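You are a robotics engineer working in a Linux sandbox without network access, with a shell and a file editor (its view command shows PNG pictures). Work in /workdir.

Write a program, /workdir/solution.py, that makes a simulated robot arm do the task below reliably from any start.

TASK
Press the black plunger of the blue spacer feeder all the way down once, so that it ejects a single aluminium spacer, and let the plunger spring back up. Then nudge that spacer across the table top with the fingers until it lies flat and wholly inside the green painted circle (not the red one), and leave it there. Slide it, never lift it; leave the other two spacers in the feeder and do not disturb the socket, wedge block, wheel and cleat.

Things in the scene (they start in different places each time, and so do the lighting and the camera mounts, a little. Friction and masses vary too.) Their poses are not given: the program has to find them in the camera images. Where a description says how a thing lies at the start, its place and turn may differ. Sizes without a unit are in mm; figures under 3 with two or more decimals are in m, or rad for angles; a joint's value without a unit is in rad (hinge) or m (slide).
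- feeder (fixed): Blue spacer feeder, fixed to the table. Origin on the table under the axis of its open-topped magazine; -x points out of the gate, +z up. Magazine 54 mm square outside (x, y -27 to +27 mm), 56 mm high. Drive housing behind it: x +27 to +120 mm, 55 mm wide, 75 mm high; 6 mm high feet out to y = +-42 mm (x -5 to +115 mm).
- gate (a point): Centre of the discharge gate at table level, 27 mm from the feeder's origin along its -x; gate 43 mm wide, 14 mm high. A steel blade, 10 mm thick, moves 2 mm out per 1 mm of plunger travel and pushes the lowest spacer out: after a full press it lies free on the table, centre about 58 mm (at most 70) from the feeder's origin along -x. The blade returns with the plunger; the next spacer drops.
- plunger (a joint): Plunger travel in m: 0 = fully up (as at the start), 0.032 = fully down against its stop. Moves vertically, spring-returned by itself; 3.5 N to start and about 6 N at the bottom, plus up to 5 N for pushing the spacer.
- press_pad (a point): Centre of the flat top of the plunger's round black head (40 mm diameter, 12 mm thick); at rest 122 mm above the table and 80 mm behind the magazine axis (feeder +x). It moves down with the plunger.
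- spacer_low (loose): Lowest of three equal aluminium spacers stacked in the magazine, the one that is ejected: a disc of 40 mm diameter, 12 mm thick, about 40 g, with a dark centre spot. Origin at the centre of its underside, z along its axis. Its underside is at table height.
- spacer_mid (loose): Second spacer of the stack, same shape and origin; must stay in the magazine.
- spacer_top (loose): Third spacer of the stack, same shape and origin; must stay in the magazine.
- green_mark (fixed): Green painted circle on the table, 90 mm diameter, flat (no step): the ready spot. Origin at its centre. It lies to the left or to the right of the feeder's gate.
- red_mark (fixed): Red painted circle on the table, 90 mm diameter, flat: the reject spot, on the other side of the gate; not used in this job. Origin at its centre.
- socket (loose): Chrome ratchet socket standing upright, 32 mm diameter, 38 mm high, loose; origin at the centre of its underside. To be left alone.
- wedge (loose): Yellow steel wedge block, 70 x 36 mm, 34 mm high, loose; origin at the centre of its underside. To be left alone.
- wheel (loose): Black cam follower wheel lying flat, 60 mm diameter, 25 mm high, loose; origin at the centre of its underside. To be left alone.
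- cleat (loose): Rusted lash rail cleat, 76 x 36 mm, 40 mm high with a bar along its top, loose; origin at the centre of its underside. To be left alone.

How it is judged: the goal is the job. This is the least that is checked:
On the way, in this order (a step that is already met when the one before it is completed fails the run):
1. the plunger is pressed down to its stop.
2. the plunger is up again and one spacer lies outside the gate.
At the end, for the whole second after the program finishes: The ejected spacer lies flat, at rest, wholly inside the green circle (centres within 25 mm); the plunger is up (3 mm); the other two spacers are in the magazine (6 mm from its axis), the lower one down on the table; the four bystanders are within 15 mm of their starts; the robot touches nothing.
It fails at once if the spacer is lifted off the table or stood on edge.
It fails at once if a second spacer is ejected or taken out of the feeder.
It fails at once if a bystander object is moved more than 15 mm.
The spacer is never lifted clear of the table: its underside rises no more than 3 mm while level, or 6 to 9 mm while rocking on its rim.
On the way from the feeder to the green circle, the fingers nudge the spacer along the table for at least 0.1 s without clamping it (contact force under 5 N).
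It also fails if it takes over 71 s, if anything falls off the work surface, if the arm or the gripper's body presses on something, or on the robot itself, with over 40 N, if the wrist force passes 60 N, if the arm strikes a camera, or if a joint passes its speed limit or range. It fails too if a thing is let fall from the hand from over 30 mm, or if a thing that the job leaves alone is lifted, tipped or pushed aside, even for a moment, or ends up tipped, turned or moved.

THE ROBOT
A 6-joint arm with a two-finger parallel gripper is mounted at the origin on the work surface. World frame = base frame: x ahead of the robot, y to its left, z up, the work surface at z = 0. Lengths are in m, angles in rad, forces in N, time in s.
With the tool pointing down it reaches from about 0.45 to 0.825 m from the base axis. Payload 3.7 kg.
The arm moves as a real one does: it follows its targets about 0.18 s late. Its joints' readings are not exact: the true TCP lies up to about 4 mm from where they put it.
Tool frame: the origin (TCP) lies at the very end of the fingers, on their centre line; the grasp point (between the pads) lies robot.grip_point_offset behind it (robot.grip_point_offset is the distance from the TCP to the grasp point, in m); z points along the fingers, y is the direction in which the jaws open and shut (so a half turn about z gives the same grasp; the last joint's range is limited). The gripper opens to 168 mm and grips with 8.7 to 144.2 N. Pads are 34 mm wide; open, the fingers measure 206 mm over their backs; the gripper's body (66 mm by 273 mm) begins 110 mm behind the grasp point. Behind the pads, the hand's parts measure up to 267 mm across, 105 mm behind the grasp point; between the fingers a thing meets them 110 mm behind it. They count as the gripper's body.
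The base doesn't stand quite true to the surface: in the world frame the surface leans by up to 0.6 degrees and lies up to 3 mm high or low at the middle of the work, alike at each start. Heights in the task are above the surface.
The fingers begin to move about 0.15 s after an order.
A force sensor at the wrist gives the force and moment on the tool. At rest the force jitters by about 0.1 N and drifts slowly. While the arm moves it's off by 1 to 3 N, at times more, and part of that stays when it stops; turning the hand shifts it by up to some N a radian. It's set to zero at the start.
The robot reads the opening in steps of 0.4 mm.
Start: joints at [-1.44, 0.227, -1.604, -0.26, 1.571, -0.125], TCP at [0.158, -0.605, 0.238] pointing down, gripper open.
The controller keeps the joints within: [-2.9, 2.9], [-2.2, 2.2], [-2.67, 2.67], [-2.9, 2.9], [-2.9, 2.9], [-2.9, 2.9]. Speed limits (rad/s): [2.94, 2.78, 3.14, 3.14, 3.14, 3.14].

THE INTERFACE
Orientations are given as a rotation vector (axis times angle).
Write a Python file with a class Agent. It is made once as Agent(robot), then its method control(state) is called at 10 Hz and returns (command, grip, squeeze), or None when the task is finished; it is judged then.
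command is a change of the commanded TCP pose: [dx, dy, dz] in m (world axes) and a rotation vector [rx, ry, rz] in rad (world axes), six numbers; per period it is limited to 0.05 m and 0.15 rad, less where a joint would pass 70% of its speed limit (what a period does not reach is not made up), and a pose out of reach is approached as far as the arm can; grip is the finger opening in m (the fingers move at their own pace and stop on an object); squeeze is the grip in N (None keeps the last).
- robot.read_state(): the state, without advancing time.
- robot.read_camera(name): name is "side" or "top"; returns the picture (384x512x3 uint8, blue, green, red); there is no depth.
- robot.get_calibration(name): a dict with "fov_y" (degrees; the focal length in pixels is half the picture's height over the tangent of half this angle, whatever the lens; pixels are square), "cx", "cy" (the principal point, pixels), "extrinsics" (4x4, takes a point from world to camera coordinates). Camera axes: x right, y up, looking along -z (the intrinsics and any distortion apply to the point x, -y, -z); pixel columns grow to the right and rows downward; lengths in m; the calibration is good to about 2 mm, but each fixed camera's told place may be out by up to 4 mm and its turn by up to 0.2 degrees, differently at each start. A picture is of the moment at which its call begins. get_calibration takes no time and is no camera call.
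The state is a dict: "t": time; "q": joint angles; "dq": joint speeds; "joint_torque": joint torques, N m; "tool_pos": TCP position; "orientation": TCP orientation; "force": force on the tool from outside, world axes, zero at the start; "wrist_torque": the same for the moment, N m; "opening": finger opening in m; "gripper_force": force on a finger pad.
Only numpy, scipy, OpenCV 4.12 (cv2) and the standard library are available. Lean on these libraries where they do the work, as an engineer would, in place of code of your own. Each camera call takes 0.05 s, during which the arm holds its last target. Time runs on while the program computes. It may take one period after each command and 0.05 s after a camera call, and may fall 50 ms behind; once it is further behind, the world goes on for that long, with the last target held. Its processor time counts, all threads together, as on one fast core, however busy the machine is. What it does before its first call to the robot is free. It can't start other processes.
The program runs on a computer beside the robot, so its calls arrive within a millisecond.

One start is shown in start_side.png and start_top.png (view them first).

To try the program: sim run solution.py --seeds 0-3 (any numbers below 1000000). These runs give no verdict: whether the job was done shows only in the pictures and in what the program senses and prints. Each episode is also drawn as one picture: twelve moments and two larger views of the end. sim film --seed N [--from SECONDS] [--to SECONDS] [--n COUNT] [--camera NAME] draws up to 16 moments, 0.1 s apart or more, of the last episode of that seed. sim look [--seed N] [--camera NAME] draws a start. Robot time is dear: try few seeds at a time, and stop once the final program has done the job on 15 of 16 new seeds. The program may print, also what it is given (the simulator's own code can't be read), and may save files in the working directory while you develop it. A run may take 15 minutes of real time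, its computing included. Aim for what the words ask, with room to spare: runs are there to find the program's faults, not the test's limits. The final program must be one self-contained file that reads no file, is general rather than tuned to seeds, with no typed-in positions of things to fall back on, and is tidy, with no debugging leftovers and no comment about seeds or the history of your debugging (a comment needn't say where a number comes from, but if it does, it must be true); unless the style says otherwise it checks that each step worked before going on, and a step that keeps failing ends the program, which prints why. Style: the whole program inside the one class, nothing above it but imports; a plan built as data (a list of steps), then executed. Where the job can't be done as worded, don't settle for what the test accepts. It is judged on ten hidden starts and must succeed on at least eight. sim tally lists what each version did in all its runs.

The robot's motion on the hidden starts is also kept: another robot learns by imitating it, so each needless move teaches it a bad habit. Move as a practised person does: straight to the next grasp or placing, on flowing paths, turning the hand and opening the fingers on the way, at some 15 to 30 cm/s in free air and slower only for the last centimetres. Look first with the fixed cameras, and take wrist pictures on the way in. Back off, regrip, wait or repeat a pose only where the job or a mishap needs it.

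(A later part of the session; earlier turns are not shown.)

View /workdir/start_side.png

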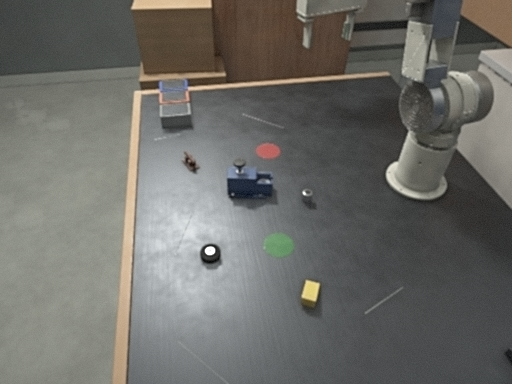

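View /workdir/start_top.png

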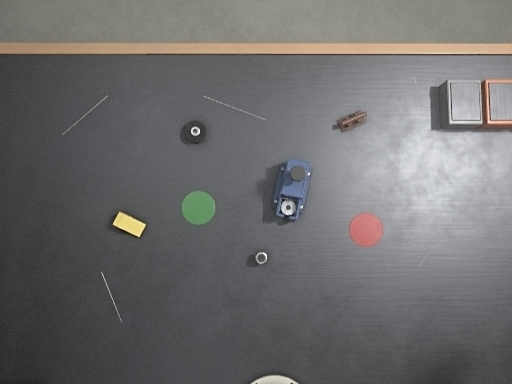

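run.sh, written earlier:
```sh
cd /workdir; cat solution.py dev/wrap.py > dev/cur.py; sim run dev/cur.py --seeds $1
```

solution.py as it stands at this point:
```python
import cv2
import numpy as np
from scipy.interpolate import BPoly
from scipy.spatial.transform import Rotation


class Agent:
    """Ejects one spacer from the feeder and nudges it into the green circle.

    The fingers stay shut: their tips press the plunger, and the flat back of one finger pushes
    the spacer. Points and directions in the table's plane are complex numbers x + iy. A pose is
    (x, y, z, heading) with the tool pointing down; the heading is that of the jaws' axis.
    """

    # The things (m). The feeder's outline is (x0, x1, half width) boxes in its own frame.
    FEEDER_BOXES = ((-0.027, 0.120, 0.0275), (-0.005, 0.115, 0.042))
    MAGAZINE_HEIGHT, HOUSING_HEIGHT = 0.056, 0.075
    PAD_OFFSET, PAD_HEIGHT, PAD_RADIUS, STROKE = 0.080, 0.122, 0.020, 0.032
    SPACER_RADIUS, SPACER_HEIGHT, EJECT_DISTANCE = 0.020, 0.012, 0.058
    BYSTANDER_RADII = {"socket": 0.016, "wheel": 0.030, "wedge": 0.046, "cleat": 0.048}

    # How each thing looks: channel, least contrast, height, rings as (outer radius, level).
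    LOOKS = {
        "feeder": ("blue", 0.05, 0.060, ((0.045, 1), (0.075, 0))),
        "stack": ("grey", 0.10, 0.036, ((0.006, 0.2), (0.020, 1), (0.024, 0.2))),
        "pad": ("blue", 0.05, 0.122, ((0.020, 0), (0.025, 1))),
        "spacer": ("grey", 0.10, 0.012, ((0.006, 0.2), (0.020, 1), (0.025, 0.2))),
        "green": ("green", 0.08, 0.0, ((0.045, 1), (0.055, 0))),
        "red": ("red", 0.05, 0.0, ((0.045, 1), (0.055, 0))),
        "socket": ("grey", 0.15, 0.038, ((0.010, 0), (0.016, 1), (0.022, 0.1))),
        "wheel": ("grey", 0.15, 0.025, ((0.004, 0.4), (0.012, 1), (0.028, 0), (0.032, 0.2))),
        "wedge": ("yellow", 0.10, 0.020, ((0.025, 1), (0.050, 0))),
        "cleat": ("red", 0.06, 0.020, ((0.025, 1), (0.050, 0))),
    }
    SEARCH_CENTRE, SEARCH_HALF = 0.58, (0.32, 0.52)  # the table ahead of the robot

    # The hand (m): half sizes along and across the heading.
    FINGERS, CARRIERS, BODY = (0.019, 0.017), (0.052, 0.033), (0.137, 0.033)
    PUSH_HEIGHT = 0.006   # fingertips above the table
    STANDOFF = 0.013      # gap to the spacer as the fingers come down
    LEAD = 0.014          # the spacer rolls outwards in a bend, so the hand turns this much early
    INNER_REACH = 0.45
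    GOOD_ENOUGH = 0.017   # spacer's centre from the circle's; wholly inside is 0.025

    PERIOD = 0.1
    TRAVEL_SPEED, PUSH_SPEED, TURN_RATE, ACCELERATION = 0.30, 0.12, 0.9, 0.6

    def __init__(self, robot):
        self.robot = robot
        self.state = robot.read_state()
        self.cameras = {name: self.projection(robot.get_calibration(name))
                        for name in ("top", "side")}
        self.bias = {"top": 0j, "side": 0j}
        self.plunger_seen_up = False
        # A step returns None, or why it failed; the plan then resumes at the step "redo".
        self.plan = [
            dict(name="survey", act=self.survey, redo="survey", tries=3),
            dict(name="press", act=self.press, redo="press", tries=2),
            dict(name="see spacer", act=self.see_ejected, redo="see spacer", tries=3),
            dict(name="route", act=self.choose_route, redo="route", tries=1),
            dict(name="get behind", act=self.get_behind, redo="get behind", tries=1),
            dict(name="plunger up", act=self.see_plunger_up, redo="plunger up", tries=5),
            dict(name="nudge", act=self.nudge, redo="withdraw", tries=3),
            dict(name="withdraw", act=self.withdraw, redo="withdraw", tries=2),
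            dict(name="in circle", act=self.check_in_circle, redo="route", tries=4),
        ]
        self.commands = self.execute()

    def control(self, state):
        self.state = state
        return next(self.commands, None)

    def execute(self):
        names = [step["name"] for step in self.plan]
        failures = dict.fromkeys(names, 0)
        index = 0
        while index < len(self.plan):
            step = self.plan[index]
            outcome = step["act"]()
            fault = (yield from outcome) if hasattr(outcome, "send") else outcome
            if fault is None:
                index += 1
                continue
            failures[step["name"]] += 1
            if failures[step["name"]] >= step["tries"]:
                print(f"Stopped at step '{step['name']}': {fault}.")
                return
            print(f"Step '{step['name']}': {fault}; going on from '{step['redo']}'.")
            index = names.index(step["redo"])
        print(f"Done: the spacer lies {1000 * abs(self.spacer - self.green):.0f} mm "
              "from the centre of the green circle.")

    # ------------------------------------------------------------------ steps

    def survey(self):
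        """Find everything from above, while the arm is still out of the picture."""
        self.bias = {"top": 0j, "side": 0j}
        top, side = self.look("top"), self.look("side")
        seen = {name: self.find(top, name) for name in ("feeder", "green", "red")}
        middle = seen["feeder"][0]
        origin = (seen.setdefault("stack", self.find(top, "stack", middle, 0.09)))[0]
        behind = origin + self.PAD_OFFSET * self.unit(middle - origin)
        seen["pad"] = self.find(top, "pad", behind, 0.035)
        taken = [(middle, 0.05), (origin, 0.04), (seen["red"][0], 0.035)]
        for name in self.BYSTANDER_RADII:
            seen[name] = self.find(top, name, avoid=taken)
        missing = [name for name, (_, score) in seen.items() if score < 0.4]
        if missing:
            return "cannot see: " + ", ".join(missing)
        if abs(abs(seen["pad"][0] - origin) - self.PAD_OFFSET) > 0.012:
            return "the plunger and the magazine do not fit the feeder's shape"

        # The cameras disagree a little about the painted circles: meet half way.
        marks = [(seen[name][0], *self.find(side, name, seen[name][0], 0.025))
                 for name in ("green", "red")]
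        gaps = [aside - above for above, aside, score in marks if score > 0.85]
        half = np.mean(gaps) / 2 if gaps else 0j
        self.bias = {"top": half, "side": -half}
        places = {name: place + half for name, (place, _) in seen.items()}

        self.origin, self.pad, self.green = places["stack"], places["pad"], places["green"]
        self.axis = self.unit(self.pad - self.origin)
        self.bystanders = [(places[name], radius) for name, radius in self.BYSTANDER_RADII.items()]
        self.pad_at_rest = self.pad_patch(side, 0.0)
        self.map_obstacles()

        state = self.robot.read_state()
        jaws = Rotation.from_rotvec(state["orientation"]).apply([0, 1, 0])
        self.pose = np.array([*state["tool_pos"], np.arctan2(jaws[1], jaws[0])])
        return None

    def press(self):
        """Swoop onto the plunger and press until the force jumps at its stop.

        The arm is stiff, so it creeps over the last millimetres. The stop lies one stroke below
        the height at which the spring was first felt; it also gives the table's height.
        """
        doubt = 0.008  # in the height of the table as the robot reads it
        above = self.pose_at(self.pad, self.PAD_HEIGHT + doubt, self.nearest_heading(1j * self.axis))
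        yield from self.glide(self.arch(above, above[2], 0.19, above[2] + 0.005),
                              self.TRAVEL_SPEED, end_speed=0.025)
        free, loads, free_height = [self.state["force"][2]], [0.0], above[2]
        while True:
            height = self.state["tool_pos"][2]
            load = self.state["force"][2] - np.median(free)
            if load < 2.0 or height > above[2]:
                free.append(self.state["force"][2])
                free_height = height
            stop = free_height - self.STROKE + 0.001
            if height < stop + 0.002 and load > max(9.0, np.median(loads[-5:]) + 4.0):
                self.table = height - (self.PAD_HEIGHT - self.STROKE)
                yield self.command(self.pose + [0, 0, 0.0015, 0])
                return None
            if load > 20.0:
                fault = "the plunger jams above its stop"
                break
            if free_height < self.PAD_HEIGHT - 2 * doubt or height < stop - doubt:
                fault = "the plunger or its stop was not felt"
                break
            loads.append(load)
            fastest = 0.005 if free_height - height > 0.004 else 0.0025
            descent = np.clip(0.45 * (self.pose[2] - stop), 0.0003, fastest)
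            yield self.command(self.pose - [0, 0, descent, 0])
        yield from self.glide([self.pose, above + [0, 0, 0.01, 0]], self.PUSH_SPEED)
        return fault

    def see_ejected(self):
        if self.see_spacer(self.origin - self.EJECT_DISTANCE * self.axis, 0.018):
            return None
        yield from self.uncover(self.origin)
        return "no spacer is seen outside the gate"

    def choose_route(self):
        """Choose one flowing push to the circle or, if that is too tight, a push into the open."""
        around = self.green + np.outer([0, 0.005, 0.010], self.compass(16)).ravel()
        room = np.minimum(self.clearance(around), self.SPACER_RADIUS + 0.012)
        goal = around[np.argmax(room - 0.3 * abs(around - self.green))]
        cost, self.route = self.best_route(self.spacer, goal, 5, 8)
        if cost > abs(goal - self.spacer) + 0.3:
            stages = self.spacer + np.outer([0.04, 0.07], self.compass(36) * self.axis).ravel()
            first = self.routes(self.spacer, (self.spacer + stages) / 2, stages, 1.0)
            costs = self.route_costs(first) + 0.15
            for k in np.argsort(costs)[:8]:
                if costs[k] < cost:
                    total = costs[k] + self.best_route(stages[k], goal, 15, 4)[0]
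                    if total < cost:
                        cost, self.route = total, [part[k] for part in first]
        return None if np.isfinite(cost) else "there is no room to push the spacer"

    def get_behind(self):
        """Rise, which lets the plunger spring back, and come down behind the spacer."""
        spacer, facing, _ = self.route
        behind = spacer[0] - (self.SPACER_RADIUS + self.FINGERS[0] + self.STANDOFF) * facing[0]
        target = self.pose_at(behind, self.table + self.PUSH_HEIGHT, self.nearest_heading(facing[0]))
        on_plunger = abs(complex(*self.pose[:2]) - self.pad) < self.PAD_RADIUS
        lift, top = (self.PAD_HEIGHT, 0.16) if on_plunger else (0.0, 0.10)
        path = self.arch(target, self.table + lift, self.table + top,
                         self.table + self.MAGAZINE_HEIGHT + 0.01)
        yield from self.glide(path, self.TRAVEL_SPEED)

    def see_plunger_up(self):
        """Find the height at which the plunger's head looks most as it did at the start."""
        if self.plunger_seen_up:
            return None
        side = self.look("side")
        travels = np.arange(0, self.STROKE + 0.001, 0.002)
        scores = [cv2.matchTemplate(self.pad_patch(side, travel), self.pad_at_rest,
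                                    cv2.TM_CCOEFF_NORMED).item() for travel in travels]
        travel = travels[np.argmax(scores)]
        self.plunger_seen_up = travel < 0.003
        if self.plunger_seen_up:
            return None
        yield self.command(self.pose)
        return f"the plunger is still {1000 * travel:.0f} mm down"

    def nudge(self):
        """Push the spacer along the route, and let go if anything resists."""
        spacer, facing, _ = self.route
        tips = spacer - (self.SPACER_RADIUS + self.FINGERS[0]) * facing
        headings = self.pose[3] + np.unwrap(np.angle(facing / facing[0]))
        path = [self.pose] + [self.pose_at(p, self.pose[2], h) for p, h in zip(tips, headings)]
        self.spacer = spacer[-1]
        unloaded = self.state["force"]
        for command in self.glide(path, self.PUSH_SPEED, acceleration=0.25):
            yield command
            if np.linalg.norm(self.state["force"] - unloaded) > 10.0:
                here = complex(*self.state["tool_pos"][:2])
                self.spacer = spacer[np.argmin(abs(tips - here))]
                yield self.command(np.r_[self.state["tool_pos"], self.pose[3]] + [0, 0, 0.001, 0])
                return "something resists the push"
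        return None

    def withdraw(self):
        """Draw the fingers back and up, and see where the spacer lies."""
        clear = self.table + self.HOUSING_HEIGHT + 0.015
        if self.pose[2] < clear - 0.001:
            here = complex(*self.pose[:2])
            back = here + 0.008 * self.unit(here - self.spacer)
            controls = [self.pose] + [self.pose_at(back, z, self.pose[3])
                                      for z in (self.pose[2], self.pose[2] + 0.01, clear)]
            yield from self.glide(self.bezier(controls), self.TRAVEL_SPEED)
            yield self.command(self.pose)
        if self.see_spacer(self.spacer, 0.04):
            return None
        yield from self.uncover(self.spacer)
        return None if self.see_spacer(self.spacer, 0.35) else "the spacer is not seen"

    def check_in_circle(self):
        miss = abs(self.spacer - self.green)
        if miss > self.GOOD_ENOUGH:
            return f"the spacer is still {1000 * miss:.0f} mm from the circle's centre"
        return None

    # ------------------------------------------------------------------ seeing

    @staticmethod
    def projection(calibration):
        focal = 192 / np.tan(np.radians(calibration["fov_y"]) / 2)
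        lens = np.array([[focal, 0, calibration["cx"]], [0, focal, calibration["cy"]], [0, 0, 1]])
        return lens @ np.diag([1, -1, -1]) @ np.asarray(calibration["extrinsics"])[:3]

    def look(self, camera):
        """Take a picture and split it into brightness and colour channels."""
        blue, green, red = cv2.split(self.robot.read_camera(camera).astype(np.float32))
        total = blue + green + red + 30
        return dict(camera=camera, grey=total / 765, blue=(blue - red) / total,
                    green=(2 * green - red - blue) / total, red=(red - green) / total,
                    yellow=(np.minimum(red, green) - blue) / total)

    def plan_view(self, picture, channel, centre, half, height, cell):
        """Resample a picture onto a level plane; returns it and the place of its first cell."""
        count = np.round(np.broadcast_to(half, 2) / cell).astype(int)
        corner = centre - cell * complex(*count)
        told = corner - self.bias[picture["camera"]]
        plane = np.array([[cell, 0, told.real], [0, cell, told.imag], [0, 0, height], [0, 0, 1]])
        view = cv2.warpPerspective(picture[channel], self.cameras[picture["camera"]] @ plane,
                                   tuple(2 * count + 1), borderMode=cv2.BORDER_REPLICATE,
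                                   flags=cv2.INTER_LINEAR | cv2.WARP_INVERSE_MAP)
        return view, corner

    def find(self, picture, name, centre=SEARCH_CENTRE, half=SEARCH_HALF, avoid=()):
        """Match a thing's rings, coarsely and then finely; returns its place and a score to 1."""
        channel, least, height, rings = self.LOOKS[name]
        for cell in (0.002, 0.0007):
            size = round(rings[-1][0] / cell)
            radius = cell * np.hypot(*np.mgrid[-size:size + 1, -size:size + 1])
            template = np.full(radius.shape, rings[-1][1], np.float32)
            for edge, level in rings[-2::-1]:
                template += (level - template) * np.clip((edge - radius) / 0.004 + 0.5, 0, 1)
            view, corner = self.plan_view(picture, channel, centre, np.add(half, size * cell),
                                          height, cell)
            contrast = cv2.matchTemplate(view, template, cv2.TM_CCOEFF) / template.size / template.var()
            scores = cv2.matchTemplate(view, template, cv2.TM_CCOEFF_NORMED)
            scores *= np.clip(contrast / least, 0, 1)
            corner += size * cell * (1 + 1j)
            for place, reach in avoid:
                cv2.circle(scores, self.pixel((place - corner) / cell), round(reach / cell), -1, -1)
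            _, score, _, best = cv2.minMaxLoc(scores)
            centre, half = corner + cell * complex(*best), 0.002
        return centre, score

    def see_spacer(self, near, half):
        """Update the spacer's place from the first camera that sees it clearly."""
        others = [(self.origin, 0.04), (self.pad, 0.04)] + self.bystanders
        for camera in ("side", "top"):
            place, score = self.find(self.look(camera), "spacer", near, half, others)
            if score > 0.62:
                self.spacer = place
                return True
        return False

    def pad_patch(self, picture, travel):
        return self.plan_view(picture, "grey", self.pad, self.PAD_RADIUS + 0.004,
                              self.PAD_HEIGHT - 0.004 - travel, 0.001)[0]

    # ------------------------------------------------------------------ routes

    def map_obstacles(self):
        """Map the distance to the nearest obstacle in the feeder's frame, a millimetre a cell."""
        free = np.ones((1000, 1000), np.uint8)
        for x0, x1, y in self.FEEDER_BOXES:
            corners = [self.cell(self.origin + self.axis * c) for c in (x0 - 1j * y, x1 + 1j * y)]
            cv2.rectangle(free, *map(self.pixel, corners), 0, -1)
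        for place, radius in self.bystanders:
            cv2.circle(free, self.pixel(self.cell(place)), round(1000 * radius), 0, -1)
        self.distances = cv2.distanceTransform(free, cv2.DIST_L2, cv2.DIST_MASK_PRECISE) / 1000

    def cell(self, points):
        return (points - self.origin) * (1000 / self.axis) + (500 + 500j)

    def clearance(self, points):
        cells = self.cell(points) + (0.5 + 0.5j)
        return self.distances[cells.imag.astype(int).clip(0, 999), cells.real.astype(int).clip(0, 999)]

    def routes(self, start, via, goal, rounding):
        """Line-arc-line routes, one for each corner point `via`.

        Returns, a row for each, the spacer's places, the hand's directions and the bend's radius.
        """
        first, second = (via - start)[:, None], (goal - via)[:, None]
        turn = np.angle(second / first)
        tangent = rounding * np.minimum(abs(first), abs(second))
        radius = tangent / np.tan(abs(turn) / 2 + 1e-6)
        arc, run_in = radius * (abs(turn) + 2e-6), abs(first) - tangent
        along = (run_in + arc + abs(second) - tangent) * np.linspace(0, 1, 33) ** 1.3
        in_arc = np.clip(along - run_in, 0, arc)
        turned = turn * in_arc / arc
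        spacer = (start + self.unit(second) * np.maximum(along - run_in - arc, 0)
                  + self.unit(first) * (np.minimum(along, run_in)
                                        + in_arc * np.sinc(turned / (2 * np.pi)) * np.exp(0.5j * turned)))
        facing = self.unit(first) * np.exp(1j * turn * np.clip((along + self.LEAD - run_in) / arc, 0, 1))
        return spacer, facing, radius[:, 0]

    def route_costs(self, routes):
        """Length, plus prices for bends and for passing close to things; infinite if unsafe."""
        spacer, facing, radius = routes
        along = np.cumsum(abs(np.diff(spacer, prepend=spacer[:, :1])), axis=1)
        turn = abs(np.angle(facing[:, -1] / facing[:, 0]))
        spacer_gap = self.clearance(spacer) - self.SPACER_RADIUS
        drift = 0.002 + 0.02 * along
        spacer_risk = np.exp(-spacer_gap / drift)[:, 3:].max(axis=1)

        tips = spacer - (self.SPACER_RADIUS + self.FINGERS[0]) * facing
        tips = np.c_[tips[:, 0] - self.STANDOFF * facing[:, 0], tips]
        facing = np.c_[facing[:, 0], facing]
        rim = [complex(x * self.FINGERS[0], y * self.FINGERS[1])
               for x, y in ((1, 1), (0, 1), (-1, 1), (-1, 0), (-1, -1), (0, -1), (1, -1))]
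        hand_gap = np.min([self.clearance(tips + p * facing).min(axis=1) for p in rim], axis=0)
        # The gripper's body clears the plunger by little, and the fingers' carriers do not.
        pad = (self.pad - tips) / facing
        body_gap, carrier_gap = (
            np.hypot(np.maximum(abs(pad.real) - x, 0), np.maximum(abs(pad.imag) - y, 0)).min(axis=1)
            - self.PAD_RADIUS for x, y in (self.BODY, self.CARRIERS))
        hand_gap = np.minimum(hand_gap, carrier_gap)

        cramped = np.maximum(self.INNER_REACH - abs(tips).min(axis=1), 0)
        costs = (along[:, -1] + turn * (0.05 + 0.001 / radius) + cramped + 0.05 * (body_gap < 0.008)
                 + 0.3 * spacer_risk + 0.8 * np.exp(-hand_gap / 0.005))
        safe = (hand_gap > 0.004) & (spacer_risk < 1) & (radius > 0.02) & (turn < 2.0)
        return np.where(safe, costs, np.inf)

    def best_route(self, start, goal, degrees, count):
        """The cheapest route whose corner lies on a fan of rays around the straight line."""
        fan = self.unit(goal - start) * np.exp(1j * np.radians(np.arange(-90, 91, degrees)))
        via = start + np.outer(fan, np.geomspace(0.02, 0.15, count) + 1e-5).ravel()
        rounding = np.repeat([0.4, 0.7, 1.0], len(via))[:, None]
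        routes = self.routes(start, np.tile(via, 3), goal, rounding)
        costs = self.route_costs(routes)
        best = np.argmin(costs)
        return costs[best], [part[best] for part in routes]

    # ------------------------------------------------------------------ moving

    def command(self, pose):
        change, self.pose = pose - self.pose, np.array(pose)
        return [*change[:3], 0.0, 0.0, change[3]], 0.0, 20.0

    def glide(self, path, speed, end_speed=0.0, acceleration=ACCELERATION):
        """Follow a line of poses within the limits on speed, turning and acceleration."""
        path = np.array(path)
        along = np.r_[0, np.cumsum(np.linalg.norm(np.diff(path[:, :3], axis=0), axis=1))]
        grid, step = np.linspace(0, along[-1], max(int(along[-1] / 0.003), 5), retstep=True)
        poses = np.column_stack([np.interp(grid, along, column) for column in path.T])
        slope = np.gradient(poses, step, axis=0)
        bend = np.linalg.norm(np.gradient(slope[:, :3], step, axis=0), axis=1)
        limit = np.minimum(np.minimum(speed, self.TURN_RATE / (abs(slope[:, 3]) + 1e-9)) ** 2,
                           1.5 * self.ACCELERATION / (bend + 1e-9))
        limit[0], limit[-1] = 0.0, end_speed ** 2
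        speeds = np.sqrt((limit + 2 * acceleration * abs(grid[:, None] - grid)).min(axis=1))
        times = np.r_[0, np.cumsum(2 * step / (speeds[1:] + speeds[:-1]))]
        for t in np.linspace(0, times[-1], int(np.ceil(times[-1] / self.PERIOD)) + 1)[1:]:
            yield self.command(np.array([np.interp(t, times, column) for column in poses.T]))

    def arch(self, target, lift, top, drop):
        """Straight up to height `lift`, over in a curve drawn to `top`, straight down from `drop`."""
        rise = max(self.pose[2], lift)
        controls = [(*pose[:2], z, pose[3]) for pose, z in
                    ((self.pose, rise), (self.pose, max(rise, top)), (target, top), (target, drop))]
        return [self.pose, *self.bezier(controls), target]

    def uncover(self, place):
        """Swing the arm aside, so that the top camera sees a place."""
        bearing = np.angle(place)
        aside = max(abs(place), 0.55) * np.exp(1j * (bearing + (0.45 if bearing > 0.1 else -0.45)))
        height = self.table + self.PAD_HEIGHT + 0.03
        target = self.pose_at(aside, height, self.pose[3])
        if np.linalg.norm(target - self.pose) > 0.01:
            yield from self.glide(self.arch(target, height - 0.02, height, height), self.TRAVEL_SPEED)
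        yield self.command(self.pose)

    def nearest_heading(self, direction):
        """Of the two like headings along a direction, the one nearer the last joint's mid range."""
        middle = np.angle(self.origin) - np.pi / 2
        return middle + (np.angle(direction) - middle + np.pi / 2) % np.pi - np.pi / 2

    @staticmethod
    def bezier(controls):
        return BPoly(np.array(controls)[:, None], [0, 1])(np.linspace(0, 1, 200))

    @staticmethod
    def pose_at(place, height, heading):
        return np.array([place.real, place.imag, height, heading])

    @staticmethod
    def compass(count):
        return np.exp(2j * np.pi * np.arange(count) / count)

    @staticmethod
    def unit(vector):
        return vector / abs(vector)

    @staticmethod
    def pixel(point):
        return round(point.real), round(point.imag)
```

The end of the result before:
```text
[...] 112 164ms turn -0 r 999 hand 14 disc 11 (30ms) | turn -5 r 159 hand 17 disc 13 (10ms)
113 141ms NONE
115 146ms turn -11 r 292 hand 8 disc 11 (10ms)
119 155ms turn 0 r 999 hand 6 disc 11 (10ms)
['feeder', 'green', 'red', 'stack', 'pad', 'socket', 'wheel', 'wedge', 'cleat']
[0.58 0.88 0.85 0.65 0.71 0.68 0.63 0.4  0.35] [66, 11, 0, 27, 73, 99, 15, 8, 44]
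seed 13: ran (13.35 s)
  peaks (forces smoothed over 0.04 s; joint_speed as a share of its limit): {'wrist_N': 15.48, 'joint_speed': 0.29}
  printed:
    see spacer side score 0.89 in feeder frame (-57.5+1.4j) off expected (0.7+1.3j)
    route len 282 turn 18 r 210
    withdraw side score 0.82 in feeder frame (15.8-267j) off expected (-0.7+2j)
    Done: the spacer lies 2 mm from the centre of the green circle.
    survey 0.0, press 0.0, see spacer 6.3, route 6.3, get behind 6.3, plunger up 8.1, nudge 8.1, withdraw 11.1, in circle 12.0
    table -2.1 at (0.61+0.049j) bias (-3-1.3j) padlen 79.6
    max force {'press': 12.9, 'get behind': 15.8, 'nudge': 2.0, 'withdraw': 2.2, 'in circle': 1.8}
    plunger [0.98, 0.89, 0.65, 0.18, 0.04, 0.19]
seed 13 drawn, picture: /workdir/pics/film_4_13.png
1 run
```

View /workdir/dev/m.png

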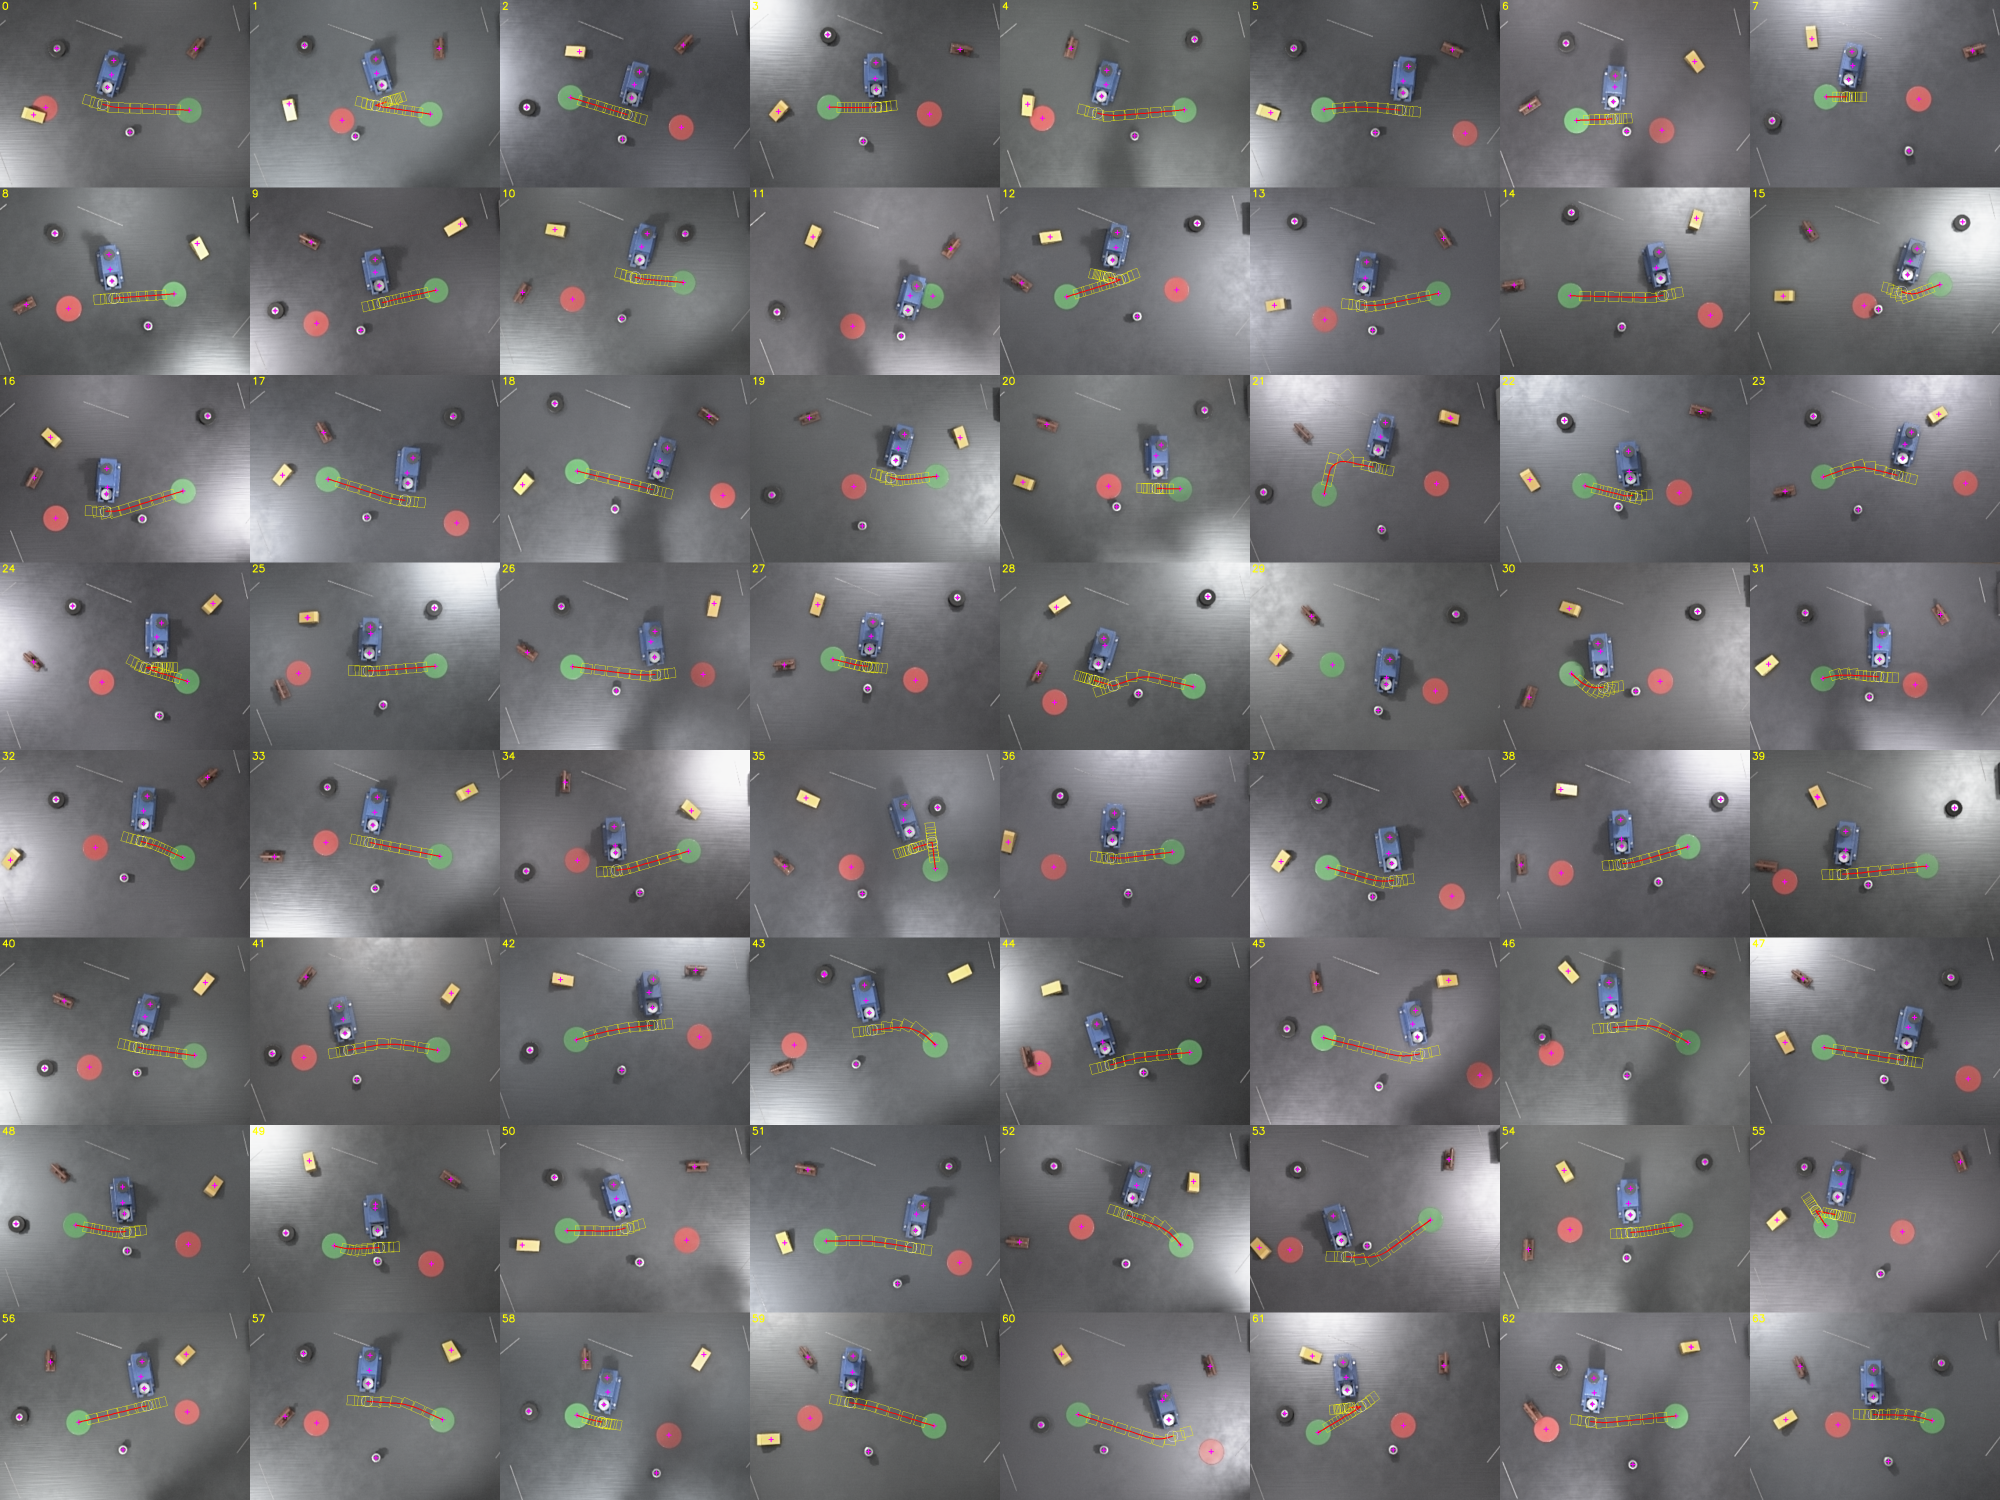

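```bash
cd /workdir; python3 - <<'E'
s=open('solution.py').read()
s=s.replace('''            contrast = cv2.match''','''            for place, reach in known:
                cv2.circle(view, self.pixel((place - corner) / cell), round(reach / cell),
                           float(np.median(view[::4, ::4])), -1)
            contrast = cv2.match''')
s=s.replace('''            corner += size * cell * (1 + 1j)
            for place, reach in avoid:
                cv2.circle(scores, self.pixel((place - corner) / cell), round(reach / cell), -1, -1)
''','')
s=s.replace("corner + cell * complex(*best), 0.002","corner + cell * complex(*np.add(best, size)), 0.002")
s=s.replace("avoid=()):","known=()):")
s=s.replace('''        """Match a thing's rings, coarsely and then finely; returns its place and a score to 1."""''','''        """Match a thing's rings, coarsely and then finely; returns its place and a score up to 1.

        `known` lists the (place, radius) of things that could be mistaken for it.
        """''')
s=s.replace('''        taken = [(middle, 0.05), (origin, 0.04), (seen["red"][0], 0.035)]
        for name in self.BYSTANDER_RADII:
            seen[name] = self.find(top, name, avoid=taken)
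''','''        for name in self.BYSTANDER_RADII:
            alike = (seen["red"][0], 0.052) if name == "cleat" else (origin, 0.028)
            seen[name] = self.find(top, name, known=[alike])
''')
s=s.replace("others = [(self.origin, 0.04), (self.pad, 0.04)] + self.bystanders","others = [(self.origin, 0.028)] + self.bystanders")
s=s.replace('"wedge": ("yellow", 0.10,','"wedge": ("yellow", 0.06,')
open('solution.py','w').write(s)
E
cat >> dev/off.py <<'E'
for j in (5,6,7,8): print(list(a.sc)[j],[(seeds[k],round(float(S[k,j]),2)) for k in np.argsort(S[:,j])[:6]])
E
python3 dev/off.py 0 120 | tail -6; sh dev/run.sh 21; sh dev/run.sh 88;sh dev/run.sh 100
```

```text
['feeder', 'green', 'red', 'stack', 'pad', 'socket', 'wheel', 'wedge', 'cleat']
[0.58 0.88 0.85 0.65 0.71 0.68 0.63 0.64 0.46] [66, 11, 0, 27, 73, 99, 15, 118, 44]
socket [(99, 0.68), (3, 0.73), (70, 0.73), (60, 0.74), (1, 0.75), (106, 0.75)]
wheel [(15, 0.63), (73, 0.65), (39, 0.68), (38, 0.69), (106, 0.7), (46, 0.72)]
wedge [(118, 0.64), (43, 0.64), (8, 0.64), (115, 0.65), (9, 0.65), (40, 0.66)]
cleat [(44, 0.46), (42, 0.52), (71, 0.55), (96, 0.6), (59, 0.6), (34, 0.63)]
seed 21: ran (14.12 s, 0.07 s of it while the program computed)
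  peaks (forces smoothed over 0.04 s; joint_speed as a share of its limit): {'wrist_N': 12.63, 'joint_speed': 0.33}
  printed:
    see spacer side score 0.90 in feeder frame (-56.9+1j) off expected (1.3+0.7j)
    route len 258 turn 88 r 53
    withdraw side score 0.87 in feeder frame (-184.3+153.7j) off expected (6.7+1.3j)
    Done: the spacer lies 7 mm from the centre of the green circle.
    survey 0.0, press 0.0, see spacer 6.3, route 6.3, get behind 6.3, plunger up 8.0, nudge 8.0, withdraw 11.9, in circle 12.8
    table -1.6 at (0.713-0.029j) bias (-3.2-0.5j) padlen 79.7
    max force {'press': 11.0, 'get behind': 12.8, 'nudge': 2.0, 'withdraw': 2.4, 'in circle': 1.8}
    plunger [0.99, 0.95, 0.84, 0.56, 0.33, 0.24]
seed 21 drawn, picture: /workdir/pics/film_5_21.png
1 run
seed 88: ran (13.45 s)
  peaks (forces smoothed over 0.04 s; joint_speed as a share of its limit): {'wrist_N': 15.79, 'joint_speed': 0.36}
  printed:
    see spacer side score 0.87 in feeder frame (-57.2+0.6j) off expected (0.7+0.7j)
    route len 214 turn -69 r 53
    withdraw side score 0.94 in feeder frame (75.2+147.3j) off expected (0.7+2.7j)
    Done: the spacer lies 3 mm from the centre of the green circle.
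    survey 0.0, press 0.0, see spacer 6.3, route 6.3, get behind 6.3, plunger up 8.0, nudge 8.0, withdraw 11.2, in circle 12.1
    table -2.2 at (0.565+0.057j) bias (-3.5+0.8j) padlen 79.4
    max force {'press': 11.7, 'get behind': 16.1, 'nudge': 2.5, 'withdraw': 2.3, 'in circle': 1.4}
    plunger [0.97, 0.93, 0.81, 0.49, 0.09, 0.02]
seed 88 drawn, picture: /workdir/pics/film_6_88.png
1 run
seed 100: ran (13.42 s, 0.07 s of it while the program computed)
  peaks (forces smoothed over 0.04 s; joint_speed as a share of its limit): {'wrist_N': 15.6, 'joint_speed': 0.33}
  printed:
    see spacer side score 0.91 in feeder frame (-57.7+1.4j) off expected (0.7+1.3j)
    route len 168 turn 60 r 42
    withdraw side score 0.93 in feeder frame (-122.8+131.3j) off expected (2-6.7j)
    Done: the spacer lies 7 mm from the centre of the green circle.
    survey 0.0, press 0.0, see spacer 6.5, route 6.5, get behind 6.5, plunger up 8.2, nudge 8.2, withdraw 11.2, in circle 12.1
    table -1.8 at (0.711+0.005j) bias (1.2+3j) padlen 78.6
    max force {'press': 13.7, 'get behind': 15.8, 'nudge': 2.4, 'withdraw': 3.2, 'in circle': 2.1}
    plunger [0.69, 0.54, 0.32, -0.14, -0.42, 0.05]
seed 100 drawn, picture: /workdir/pics/film_7_100.png
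1 run
```

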